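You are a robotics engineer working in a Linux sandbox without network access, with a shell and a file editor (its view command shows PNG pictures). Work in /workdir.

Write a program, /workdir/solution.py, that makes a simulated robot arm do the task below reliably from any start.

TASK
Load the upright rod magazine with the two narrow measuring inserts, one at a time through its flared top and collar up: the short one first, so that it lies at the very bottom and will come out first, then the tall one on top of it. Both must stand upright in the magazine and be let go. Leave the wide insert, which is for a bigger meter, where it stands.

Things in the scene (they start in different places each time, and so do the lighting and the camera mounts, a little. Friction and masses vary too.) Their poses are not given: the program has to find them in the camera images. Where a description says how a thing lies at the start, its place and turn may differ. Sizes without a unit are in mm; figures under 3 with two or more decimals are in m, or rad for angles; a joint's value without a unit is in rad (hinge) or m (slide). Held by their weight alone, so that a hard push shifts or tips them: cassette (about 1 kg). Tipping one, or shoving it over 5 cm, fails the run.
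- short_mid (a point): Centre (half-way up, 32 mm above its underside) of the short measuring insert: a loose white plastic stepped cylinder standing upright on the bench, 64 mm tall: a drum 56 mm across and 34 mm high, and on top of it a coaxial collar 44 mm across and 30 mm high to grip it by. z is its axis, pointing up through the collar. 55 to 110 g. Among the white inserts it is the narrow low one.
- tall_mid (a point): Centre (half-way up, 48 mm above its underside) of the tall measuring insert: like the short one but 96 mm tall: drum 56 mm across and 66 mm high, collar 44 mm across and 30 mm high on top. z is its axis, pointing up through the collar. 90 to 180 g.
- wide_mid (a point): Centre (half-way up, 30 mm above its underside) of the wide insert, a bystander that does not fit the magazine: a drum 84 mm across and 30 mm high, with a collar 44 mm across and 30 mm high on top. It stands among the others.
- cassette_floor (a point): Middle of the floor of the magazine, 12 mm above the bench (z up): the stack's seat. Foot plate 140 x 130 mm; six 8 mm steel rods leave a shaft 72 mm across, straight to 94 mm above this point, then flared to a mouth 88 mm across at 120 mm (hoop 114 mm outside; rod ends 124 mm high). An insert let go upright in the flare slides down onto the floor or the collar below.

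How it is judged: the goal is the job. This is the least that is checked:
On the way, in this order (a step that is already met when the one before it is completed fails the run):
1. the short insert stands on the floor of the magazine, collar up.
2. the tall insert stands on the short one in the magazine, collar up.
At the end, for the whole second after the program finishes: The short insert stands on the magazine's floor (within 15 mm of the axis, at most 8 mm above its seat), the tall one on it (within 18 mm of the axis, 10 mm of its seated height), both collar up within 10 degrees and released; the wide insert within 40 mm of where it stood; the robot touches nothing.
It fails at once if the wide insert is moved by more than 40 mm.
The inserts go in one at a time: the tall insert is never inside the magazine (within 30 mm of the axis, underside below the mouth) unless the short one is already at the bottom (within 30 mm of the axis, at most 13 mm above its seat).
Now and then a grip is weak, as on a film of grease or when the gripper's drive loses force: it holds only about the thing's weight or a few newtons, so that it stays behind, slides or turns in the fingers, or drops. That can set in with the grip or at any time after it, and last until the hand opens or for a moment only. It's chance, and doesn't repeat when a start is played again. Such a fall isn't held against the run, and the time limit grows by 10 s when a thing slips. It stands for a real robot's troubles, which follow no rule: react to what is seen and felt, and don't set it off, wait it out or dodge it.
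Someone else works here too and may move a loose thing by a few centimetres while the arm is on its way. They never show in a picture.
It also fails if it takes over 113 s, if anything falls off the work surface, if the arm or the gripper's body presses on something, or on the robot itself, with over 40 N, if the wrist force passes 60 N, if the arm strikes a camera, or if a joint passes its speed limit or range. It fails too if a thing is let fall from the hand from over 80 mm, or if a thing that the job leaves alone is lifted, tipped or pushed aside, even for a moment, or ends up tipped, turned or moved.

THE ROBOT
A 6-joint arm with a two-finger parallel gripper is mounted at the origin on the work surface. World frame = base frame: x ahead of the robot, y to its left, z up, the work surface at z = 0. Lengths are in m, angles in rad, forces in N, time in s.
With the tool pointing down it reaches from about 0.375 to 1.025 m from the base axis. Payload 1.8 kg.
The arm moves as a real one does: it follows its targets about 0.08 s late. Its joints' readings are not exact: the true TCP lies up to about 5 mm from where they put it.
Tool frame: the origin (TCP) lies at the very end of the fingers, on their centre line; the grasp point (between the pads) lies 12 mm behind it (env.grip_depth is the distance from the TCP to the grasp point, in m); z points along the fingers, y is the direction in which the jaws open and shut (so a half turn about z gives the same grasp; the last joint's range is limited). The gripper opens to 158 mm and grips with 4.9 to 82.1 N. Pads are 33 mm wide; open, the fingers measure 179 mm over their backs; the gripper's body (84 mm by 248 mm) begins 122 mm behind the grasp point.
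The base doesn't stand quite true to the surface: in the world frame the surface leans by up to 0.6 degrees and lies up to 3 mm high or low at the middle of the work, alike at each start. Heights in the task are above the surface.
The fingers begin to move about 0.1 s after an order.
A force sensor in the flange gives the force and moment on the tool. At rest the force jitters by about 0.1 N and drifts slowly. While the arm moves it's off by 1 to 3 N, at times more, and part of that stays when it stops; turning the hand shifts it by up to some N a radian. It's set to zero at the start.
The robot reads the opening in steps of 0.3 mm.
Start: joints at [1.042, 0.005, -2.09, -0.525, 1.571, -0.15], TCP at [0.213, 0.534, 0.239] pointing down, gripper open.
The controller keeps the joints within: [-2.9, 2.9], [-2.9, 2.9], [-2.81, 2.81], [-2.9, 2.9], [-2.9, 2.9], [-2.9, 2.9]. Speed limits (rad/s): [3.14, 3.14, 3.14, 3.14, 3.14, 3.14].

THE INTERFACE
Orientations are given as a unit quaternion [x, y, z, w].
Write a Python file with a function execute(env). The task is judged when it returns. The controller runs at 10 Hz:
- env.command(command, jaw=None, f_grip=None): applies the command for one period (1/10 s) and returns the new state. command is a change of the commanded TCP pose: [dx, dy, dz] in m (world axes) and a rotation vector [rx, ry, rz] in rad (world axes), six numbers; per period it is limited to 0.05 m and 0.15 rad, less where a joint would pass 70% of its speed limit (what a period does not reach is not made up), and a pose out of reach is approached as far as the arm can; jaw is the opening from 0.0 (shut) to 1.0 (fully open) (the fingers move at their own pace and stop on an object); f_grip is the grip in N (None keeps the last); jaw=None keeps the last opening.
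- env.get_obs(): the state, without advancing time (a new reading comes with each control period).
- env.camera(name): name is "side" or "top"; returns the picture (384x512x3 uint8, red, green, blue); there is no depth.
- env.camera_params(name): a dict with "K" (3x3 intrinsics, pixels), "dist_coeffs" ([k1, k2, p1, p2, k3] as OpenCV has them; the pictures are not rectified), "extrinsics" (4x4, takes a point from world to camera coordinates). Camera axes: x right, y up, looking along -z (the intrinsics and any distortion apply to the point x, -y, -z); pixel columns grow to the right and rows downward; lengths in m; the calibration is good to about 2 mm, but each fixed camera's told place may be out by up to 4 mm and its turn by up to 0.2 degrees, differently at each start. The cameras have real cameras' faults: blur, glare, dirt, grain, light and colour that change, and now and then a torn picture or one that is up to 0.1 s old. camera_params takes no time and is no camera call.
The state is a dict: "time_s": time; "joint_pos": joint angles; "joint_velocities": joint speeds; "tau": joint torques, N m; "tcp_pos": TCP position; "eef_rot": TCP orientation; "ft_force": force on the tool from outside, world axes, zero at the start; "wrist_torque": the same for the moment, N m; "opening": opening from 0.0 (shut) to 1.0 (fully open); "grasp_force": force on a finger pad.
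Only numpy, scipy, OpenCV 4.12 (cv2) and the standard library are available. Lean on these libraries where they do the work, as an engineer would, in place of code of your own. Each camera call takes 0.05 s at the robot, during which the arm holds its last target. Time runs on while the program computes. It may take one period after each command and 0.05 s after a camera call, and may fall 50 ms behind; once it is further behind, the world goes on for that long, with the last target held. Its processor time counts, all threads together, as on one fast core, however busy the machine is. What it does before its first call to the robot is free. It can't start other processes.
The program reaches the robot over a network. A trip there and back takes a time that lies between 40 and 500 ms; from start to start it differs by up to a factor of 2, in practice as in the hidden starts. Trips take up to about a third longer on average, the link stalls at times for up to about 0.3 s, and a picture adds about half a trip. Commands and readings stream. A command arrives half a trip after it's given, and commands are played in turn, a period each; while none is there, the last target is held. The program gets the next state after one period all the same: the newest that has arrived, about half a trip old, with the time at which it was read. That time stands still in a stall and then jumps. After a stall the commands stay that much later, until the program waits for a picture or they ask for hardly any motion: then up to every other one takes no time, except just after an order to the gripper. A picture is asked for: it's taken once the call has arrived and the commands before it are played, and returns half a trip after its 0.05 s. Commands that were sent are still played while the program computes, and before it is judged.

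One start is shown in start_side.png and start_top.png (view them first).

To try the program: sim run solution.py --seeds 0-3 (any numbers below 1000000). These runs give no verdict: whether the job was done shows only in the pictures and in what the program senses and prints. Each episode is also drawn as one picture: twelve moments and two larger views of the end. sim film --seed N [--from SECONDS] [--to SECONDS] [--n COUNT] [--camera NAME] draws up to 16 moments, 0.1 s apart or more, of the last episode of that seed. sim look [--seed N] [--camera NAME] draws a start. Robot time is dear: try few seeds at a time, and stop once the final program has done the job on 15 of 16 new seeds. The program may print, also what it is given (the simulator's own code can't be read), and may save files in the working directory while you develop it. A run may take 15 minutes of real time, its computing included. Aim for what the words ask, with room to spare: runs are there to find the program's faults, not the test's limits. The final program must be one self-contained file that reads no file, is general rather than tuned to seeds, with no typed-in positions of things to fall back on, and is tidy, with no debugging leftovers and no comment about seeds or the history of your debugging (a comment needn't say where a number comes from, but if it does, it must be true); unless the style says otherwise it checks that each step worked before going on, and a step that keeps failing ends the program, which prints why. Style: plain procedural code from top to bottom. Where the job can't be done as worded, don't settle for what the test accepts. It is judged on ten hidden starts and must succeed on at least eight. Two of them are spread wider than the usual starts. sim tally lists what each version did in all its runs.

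View /workdir/start_side.png

View /workdir/start_top.png

```bash
cd /workdir; ls -la; sim --help; sim run --help; sim look --help; python3 -V; nproc
```

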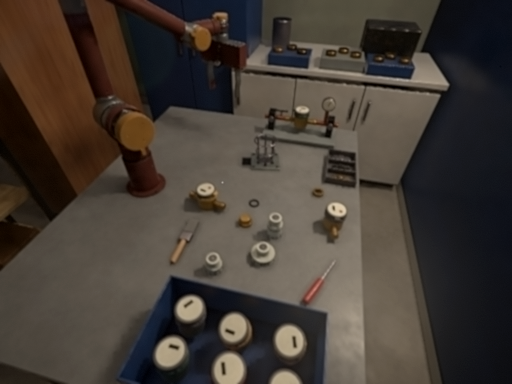

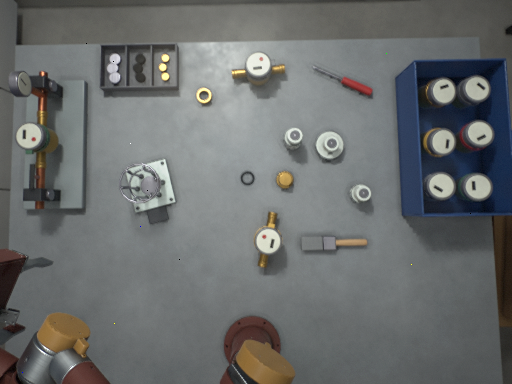

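```text
total 492
drwxr-xr-x  3 agent agent   4096 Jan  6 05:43 .
drwxr-xr-x 23 root  root    4096 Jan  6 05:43 ..
drwxr-xr-x  2 agent agent   4096 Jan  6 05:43 pics
-rw-r--r--  1 agent agent 222175 Jan  1  1970 start_side.png
-rw-r--r--  1 agent agent 262601 Jan  1  1970 start_top.png
usage: sim [-h] {run,look,film,tally} ...

positional arguments:
  {run,look,film,tally}

options:
  -h, --help            show this help message and exit
usage: sim run [-h] [--seeds SEEDS] [--film] program

positional arguments:
  program

options:
  -h, --help     show this help message and exit
  --seeds SEEDS
  --film
usage: sim look [-h] [--seed SEED] [--camera CAMERA]

options:
  -h, --help       show this help message and exit
  --seed SEED
  --camera CAMERA
Python 3.13.15
4
```

```bash
cd /workdir; for s in 1 2 3 4 5 6; do sim look --seed $s; done; ls pics; sim tally; python3 -c "
import cv2
for n in ['side','top']:
    im=cv2.imread(f'start_{n}.png'); print(im.shape); cv2.imwrite(f'/tmp/big_{n}.png',cv2.resize(im,None,fx=3,fy=3,interpolation=cv2.INTER_CUBIC))
"; pip list 2>/dev/null
```

View /tmp/big_top.png

View /tmp/big_side.png

```text
picture: /workdir/pics/look_1.png
picture: /workdir/pics/look_2.png
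picture: /workdir/pics/look_3.png
picture: /workdir/pics/look_4.png
picture: /workdir/pics/look_5.png
picture: /workdir/pics/look_6.png
look_1.png
look_2.png
look_3.png
look_4.png
look_5.png
look_6.png
no runs yet
(384, 512, 3)
(384, 512, 3)
```

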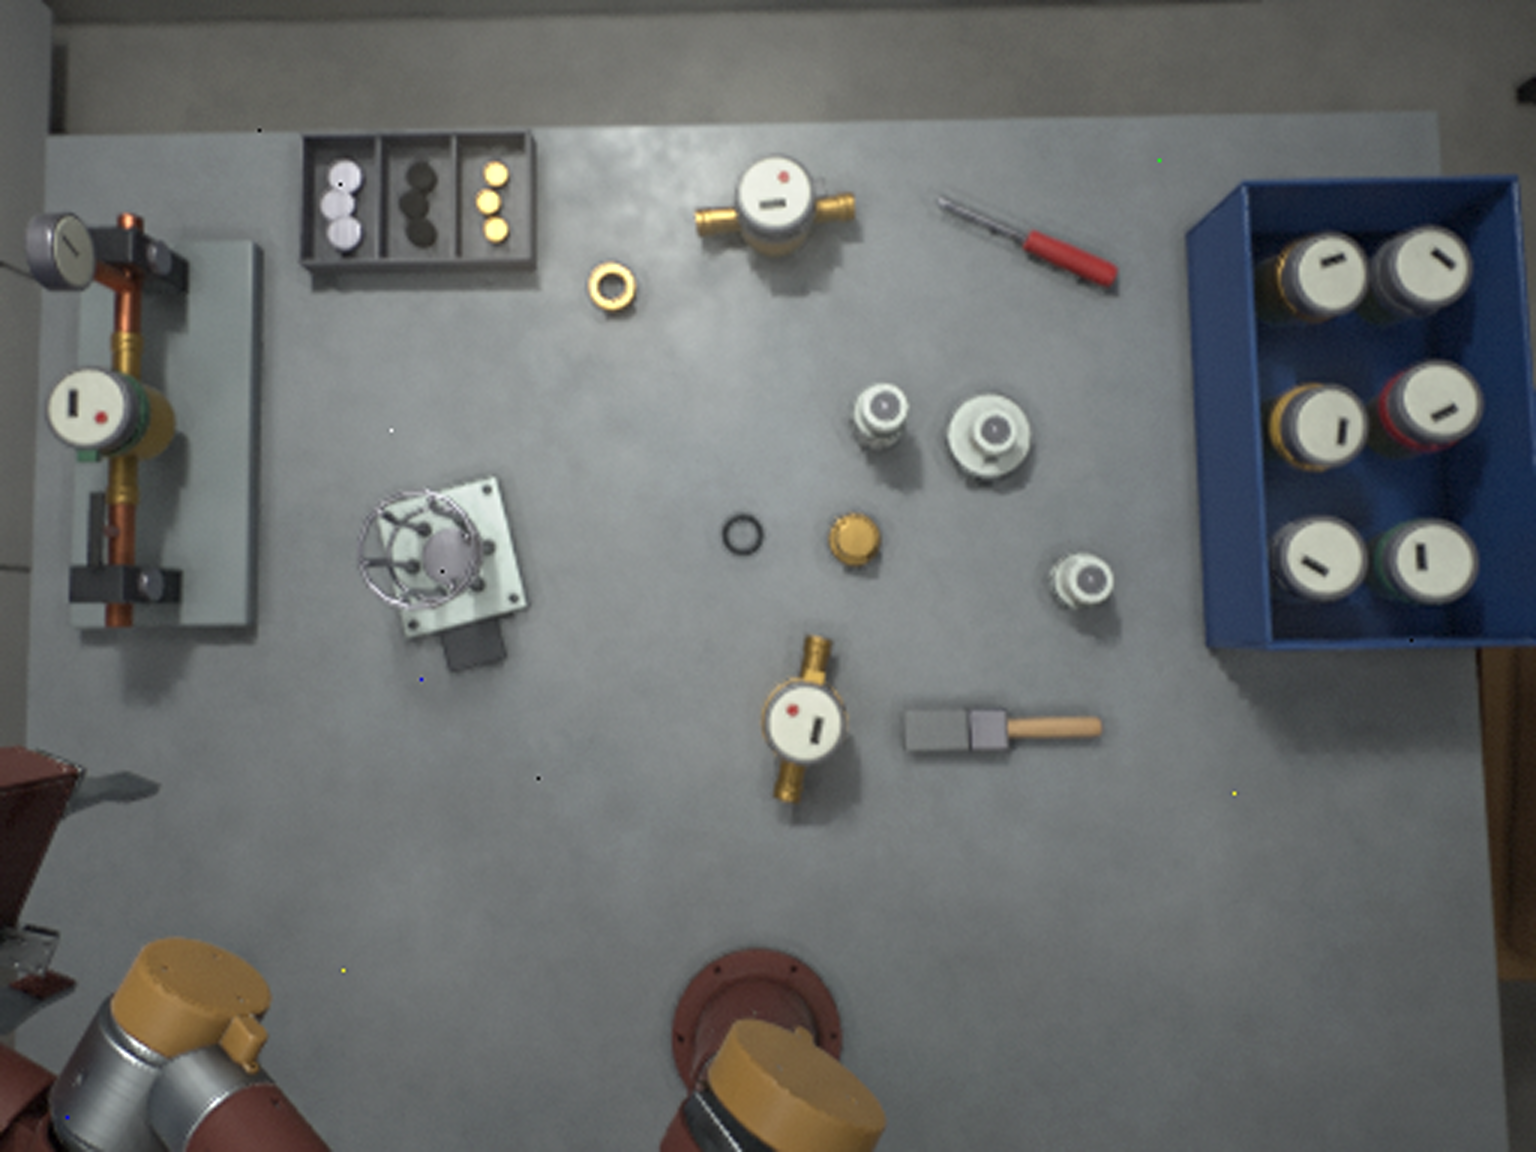

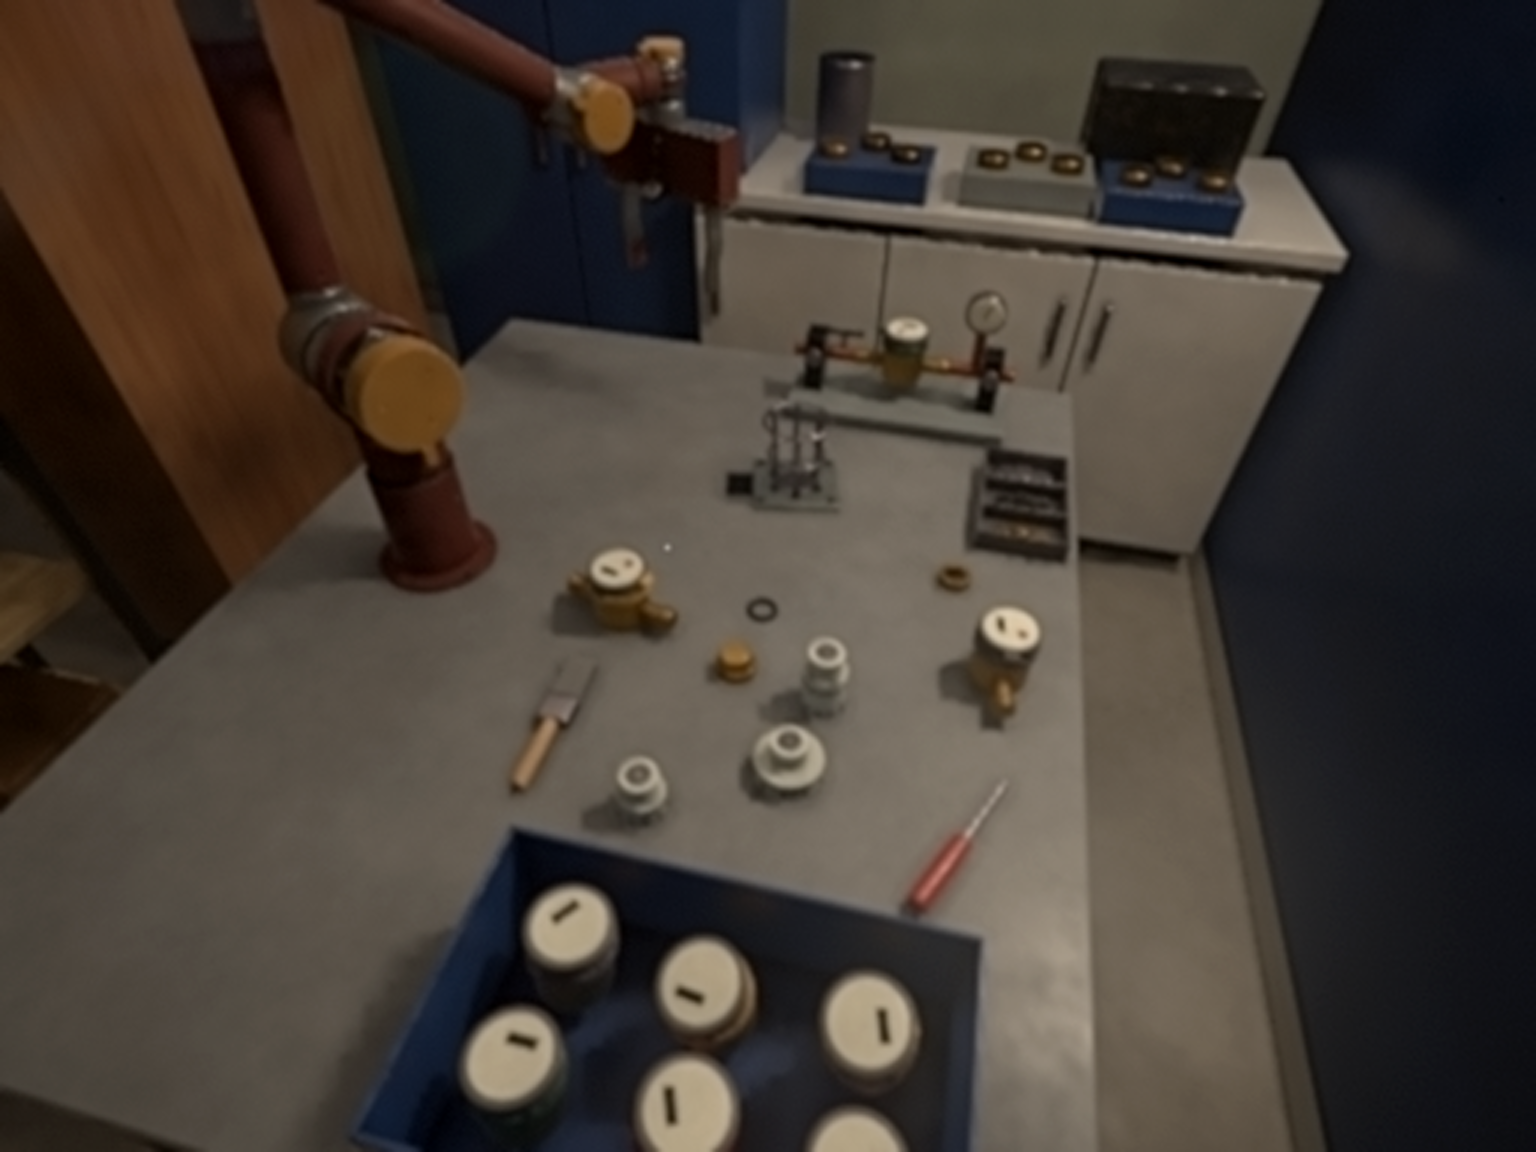

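View /workdir/pics/look_1.png

```bash
cd /workdir; python3 -c "
import cv2,numpy as np
ims=[cv2.imread(f'pics/look_{i}.png') for i in range(1,7)]
print(ims[0].shape)
cv2.imwrite('/tmp/m.png',np.vstack([np.hstack(ims[i:i+2]) for i in (0,2,4)]))
"
```

View /tmp/m.png

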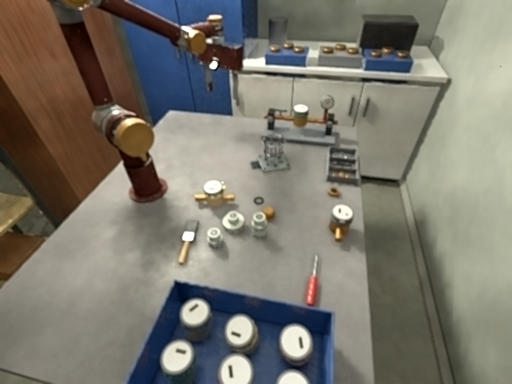

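```text
(384, 512, 3)
```

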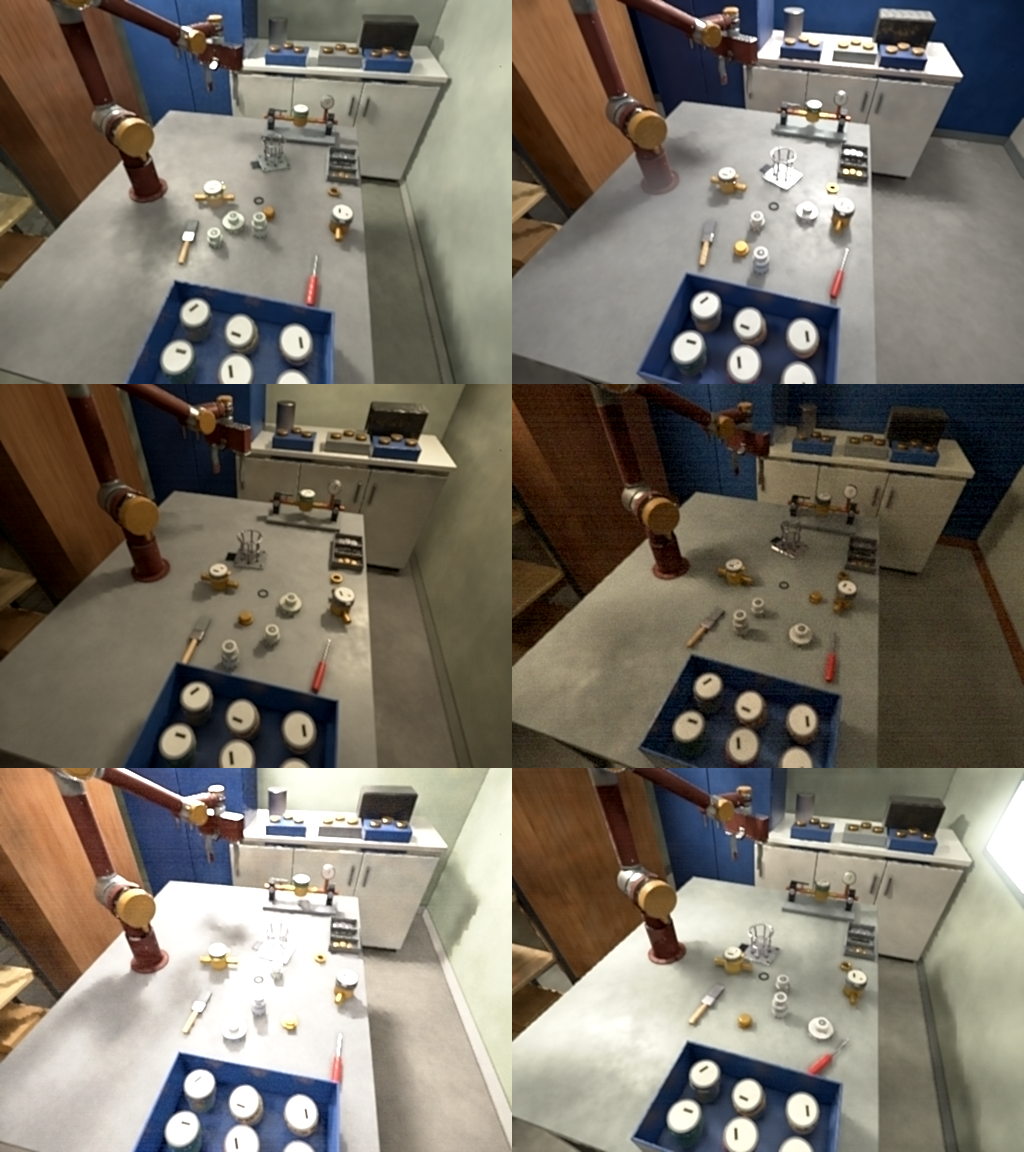

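```bash
cd /workdir; mkdir -p looks; for s in $(seq 1 24); do for c in top side; do sim look --seed $s --camera $c >/dev/null; cp pics/look_$s*.png /tmp/ ; f=$(ls -t pics/* | head -1); mv $f looks/${c}_$s.png; done; done; ls looks pics;  python3 -c "
import cv2,numpy as np
ims=[cv2.imread(f'looks/top_{i}.png') for i in range(1,25)]
for k in range(2):
  cv2.imwrite(f'/tmp/m{k}.png',np.vstack([np.hstack(ims[12*k+i:12*k+i+3]) for i in (0,3,6,9)]))
"
```

View /tmp/m0.png

View /tmp/m1.png

```text
looks:
side_1.png
side_10.png
side_11.png
side_12.png
side_13.png
side_14.png
side_15.png
side_16.png
side_17.png
side_18.png
side_19.png
side_2.png
side_20.png
side_21.png
side_22.png
side_23.png
side_24.png
side_3.png
side_4.png
side_5.png
side_6.png
side_7.png
side_8.png
side_9.png
top_1.png
top_10.png
top_11.png
top_12.png
top_13.png
top_14.png
top_15.png
top_16.png
top_17.png
top_18.png
top_19.png
top_2.png
top_20.png
top_21.png
top_22.png
top_23.png
top_24.png
top_3.png
top_4.png
top_5.png
top_6.png
top_7.png
top_8.png
top_9.png

pics:
look_1.png
look_2.png
look_3.png
look_4.png
look_5.png
look_6.png
cp: cannot stat 'pics/look_7*.png': No such file or directory
cp: cannot stat 'pics/look_7*.png': No such file or directory
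cp: cannot stat 'pics/look_8*.png': No such file or directory
cp: cannot stat 'pics/look_8*.png': No such file or directory
cp: cannot stat 'pics/look_9*.png': No such file or directory
cp: cannot stat 'pics/look_9*.png': No such file or directory
cp: cannot stat 'pics/look_10*.png': No such file or directory
cp: cannot stat 'pics/look_10*.png': No such file or directory
cp: cannot stat 'pics/look_11*.png': No such file or directory
cp: cannot stat 'pics/look_11*.png': No such file or directory
cp: cannot stat 'pics/look_12*.png': No such file or directory
cp: cannot stat 'pics/look_12*.png': No such file or directory
cp: cannot stat 'pics/look_13*.png': No such file or directory
cp: cannot stat 'pics/look_13*.png': No such file or directory
cp: cannot stat 'pics/look_14*.png': No such file or directory
cp: cannot stat 'pics/look_14*.png': No such file or directory
cp: cannot stat 'pics/look_15*.png': No such file or directory
cp: cannot stat 'pics/look_15*.png': No such file or directory
cp: cannot stat 'pics/look_16*.png': No such file or directory
cp: cannot stat 'pics/look_16*.png': No such file or directory
cp: cannot stat 'pics/look_17*.png': No such file or directory
cp: cannot stat 'pics/look_17*.png': No such file or directory
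cp: cannot stat 'pics/look_18*.png': No such file or directory
cp: cannot stat 'pics/look_18*.png': No such file or directory
cp: cannot stat 'pics/look_19*.png': No such file or directory
cp: cannot stat 'pics/look_19*.png': No such file or directory
cp: cannot stat 'pics/look_20*.png': No such file or directory
cp: cannot stat 'pics/look_20*.png': No such file or directory
cp: cannot stat 'pics/look_21*.png': No such file or directory
cp: cannot stat 'pics/look_21*.png': No such file or directory
cp: cannot stat 'pics/look_22*.png': No such file or directory
cp: cannot stat 'pics/look_22*.png': No such file or directory
cp: cannot stat 'pics/look_23*.png': No such file or directory
cp: cannot stat 'pics/look_23*.png': No such file or directory
cp: cannot stat 'pics/look_24*.png': No such file or directory
cp: cannot stat 'pics/look_24*.png': No such file or directory
```

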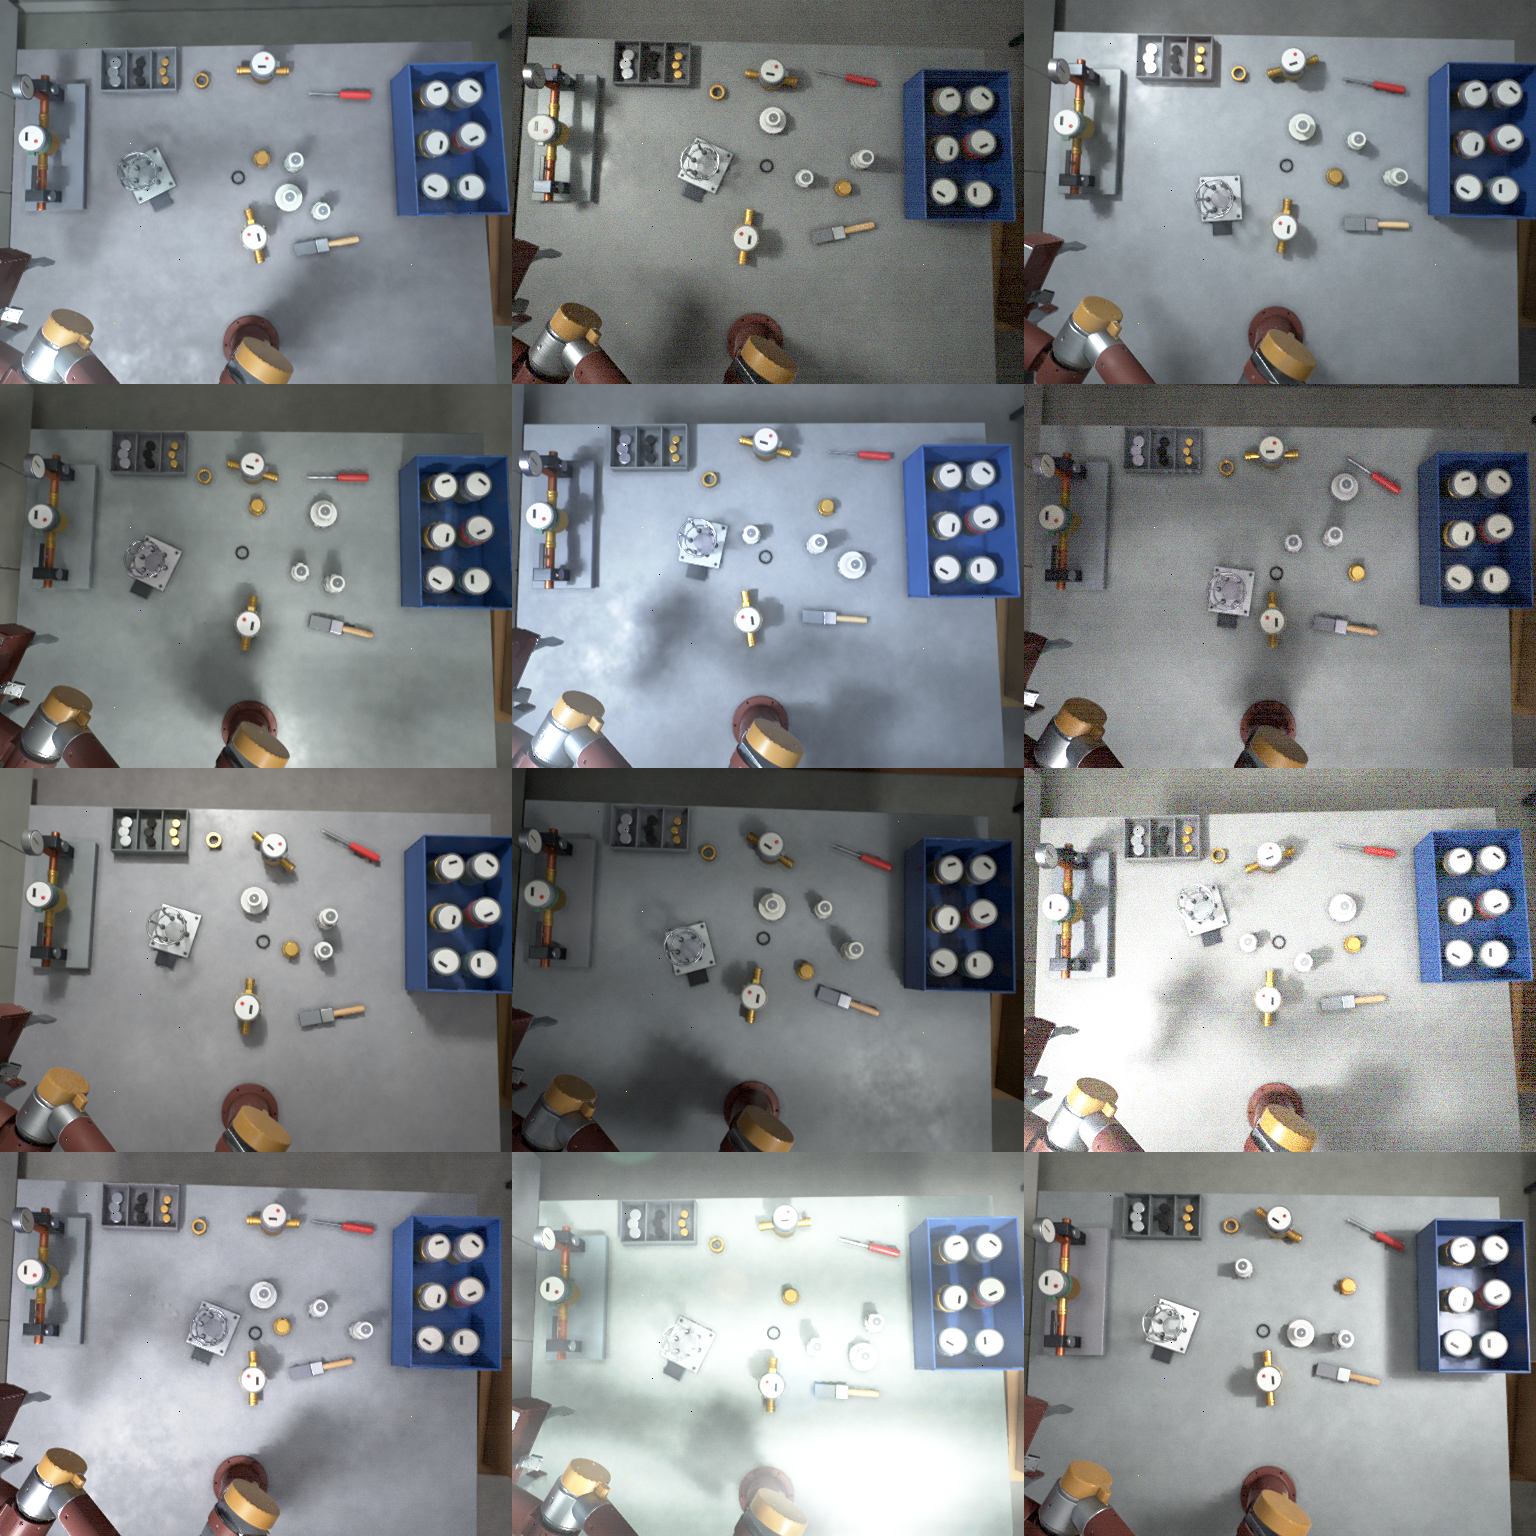

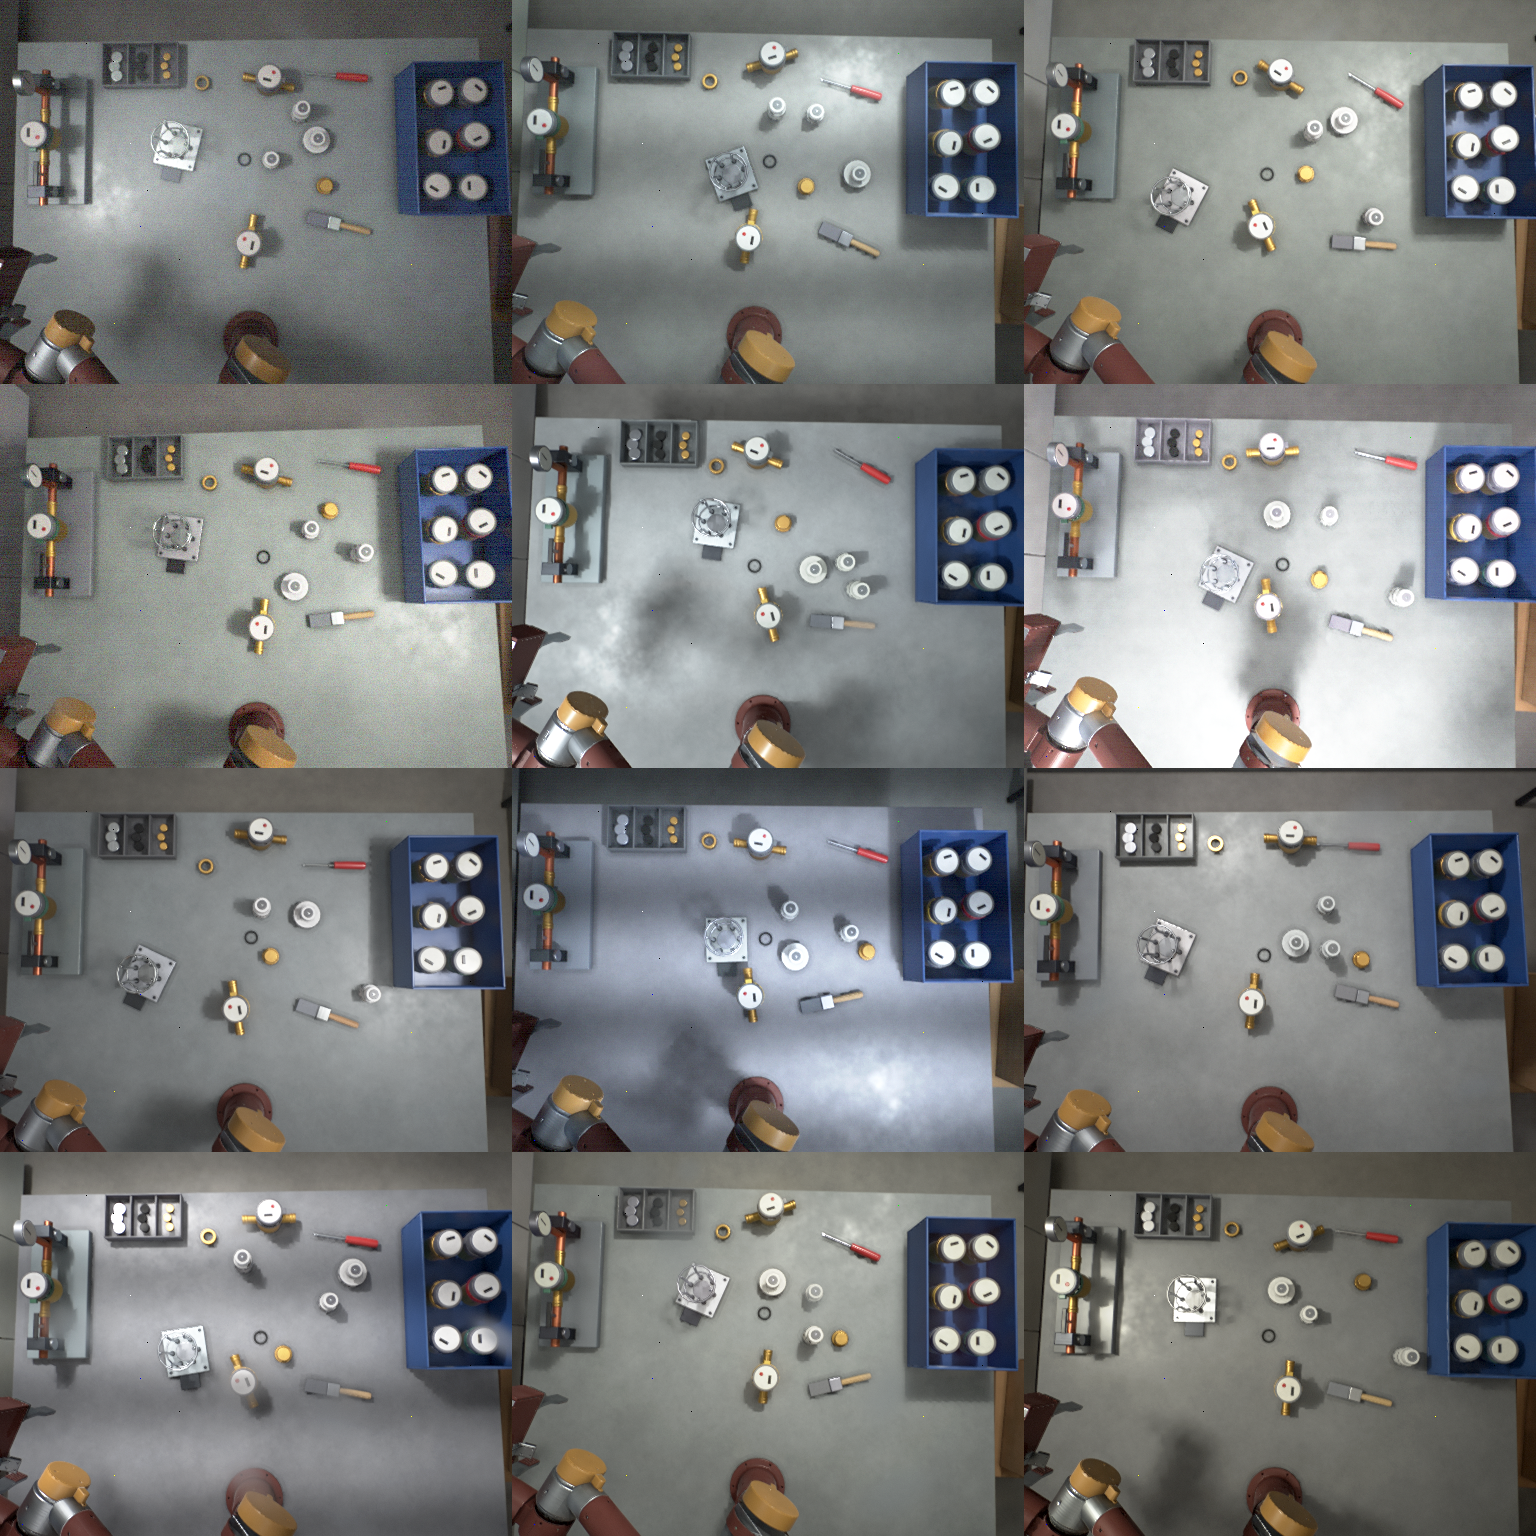

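```bash
cd /workdir; mkdir -p data; cat > cap.py <<'E'
import numpy as np, pickle, os, time
def execute(env):
    d={'P':{n:env.camera_params(n) for n in('top','side')},'top':[],'side':[],'t':[]}
    o=env.get_obs()
    for i in range(3):
        for n in('top','side'):
            d[n].append(env.camera(n)); d['t'].append(env.get_obs()['time_s'])
    k=len(os.listdir('/workdir/data'))
    pickle.dump(d,open('/workdir/data/c%03d_%d.pkl'%(k,int(abs(d['P']['top']['extrinsics'][0][3])*1e6)),'wb'))
    np.set_printoptions(precision=4,suppress=True)
    print(d['t']); print(d['P']); print(o, env.grip_depth)
E
time sim run cap.py --seeds 1-3; ls data pics
```

```text
seed 1: ran (6.64 s)
  peaks (forces smoothed over 0.04 s; joint_speed as a share of its limit): {'wrist_N': 0.34, 'joint_speed': 0.0}
  printed:
    [0.5917, 1.5, 2.3583, 3.2167, 4.1667, 5.05]
    {'top': {'K': array([[391.672,   0.   , 253.028],
           [  0.   , 391.672, 173.652],
           [  0.   ,   0.   ,   1.   ]]), 'dist_coeffs': array([0., 0., 0., 0., 0.]), 'extrinsics': array([[-0.0202, -0.9998, -0.0025, -0.0008],
           [ 0.9951, -0.0203,  0.0964, -0.5161],
           [-0.0965, -0.0005,  0.9953, -1.1993],
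           [ 0.    ,  0.    ,  0.    ,  1.    ]])}, 'side': {'K': array([[279.7547,   0.    , 256.5773],
           [  0.    , 279.584 , 195.4253],
           [  0.    ,   0.    ,   1.    ]]), 'dist_coeffs': array([0., 0., 0., 0., 0.]), 'extrinsics': array([[ 0.976 ,  0.2171, -0.0164, -0.4983],
           [-0.1379,  0.6748,  0.725 ,  0.0283],
           [ 0.1685, -0.7054,  0.6885, -1.2847],
           [ 0.    ,  0.    ,  0.    ,  1.    ]])}}
    {'time_s': 0.0, 'joint_pos': array([ 1.0415,  0.0105, -2.0908, -0.5184,  1.5709, -0.1505]), 'joint_velocities': array([-0.0035,  0.0003, -0.004 ,  0.0024, -0.0034,  0.0016]), 'tau': array([  0.163 , -25.0003,  31.7234,  -5.5269,   0.0675,   0.0604]), 'tcp_pos': array([0.2113, 0.532 , 0.2341]), 'eef_rot': array([ 0.8276,  0.5613, -0.0055,  0.0026]), 'ft_force': array([0., 0., 0.]), 'wrist_torque': array([0.0112, 0.0075, 0.0042]), 'grasp_force': 0.0, 'opening': 1.000253356979985} 0.0115
seed 2: ran (4.4 s)
  peaks (forces smoothed over 0.04 s; joint_speed as a share of its limit): {'wrist_N': 0.34, 'joint_speed': 0.0}
  printed:
    [0.3333, 0.825, 1.3417, 1.8917, 2.4333, 2.9333]
    {'top': {'K': array([[391.672,   0.   , 253.028],
           [  0.   , 391.672, 173.652],
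           [  0.   ,   0.   ,   1.   ]]), 'dist_coeffs': array([0., 0., 0., 0., 0.]), 'extrinsics': array([[ 0.0148, -0.9996,  0.0251, -0.0313],
           [ 0.9957,  0.017 ,  0.0909, -0.5193],
           [-0.0913,  0.0237,  0.9955, -1.2039],
           [ 0.    ,  0.    ,  0.    ,  1.    ]])}, 'side': {'K': array([[279.7547,   0.    , 256.5773],
           [  0.    , 279.584 , 195.4253],
           [  0.    ,   0.    ,   1.    ]]), 'dist_coeffs': array([0., 0., 0., 0., 0.]), 'extrinsics': array([[ 0.9723,  0.2334,  0.0141, -0.5052],
           [-0.1754,  0.6882,  0.704 ,  0.066 ],
           [ 0.1546, -0.687 ,  0.71  , -1.2909],
           [ 0.    ,  0.    ,  0.    ,  1.    ]])}}
    {'time_s': 0.0, 'joint_pos': array([ 1.0415,  0.0105, -2.0908, -0.5184,  1.5708, -0.1505]), 'joint_velocities': array([-0.0037, -0.0008, -0.0013,  0.0031, -0.0042, -0.0013]), 'tau': array([  0.1492, -25.0572,  31.6889,  -5.5378,   0.002 ,  -0.0463]), 'tcp_pos': array([0.2113, 0.532 , 0.2341]), 'eef_rot': array([ 0.8276,  0.5613, -0.0055,  0.0026]), 'ft_force': array([0., 0., 0.]), 'wrist_torque': array([-0.0002,  0.0016,  0.0012]), 'grasp_force': 0.0, 'opening': 1.000253356979985} 0.0115
seed 3: ran (6.28 s)
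  peaks (forces smoothed over 0.04 s; joint_speed as a share of its limit): {'wrist_N': 0.34, 'joint_speed': 0.0}
  printed:
    [0.5917, 1.4083, 2.1583, 3.0917, 3.8667, 4.6667]
    {'top': {'K': array([[391.672,   0.   , 253.028],
           [  0.   , 391.672, 173.652],
           [  0.   ,   0.   ,   1.   ]]), 'dist_coeffs': array([0., 0., 0., 0., 0.]), 'extrinsics': array([[ 0.0234, -0.9997, -0.0106, -0.0074],
           [ 0.9978,  0.0227,  0.0625, -0.4977],
           [-0.0623, -0.0121,  0.998 , -1.2193],
           [ 0.    ,  0.    ,  0.    ,  1.    ]])}, 'side': {'K': array([[279.7547,   0.    , 256.5773],
           [  0.    , 279.584 , 195.4253],
           [  0.    ,   0.    ,   1.    ]]), 'dist_coeffs': array([0., 0., 0., 0., 0.]), 'extrinsics': array([[ 0.9709,  0.2391,  0.0101, -0.4818],
           [-0.1717,  0.6665,  0.7255,  0.0472],
           [ 0.1667, -0.7061,  0.6882, -1.2652],
           [ 0.    ,  0.    ,  0.    ,  1.    ]])}}
    {'time_s': 0.0, 'joint_pos': array([ 1.0415,  0.0105, -2.0908, -0.5184,  1.5709, -0.1505]), 'joint_velocities': array([-0.004 ,  0.0009, -0.0023,  0.0035, -0.0057, -0.0008]), 'tau': array([  0.0952, -25.1528,  31.6744,  -5.4654,   0.0325,  -0.009 ]), 'tcp_pos': array([0.2113, 0.532 , 0.2341]), 'eef_rot': array([ 0.8276,  0.5613, -0.0055,  0.0026]), 'ft_force': array([0., 0., 0.]), 'wrist_torque': array([-0.0089,  0.0014,  0.0067]), 'grasp_force': 0.0, 'opening': 1.000253356979985} 0.0115
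3 run
data:
c000_31323.pkl
c001_7442.pkl
c002_758.pkl

pics:
look_1.png
look_2.png
look_3.png
look_4.png
look_5.png
look_6.png

real	0m9.249s
user	0m0.047s
sys	0m0.008s
```

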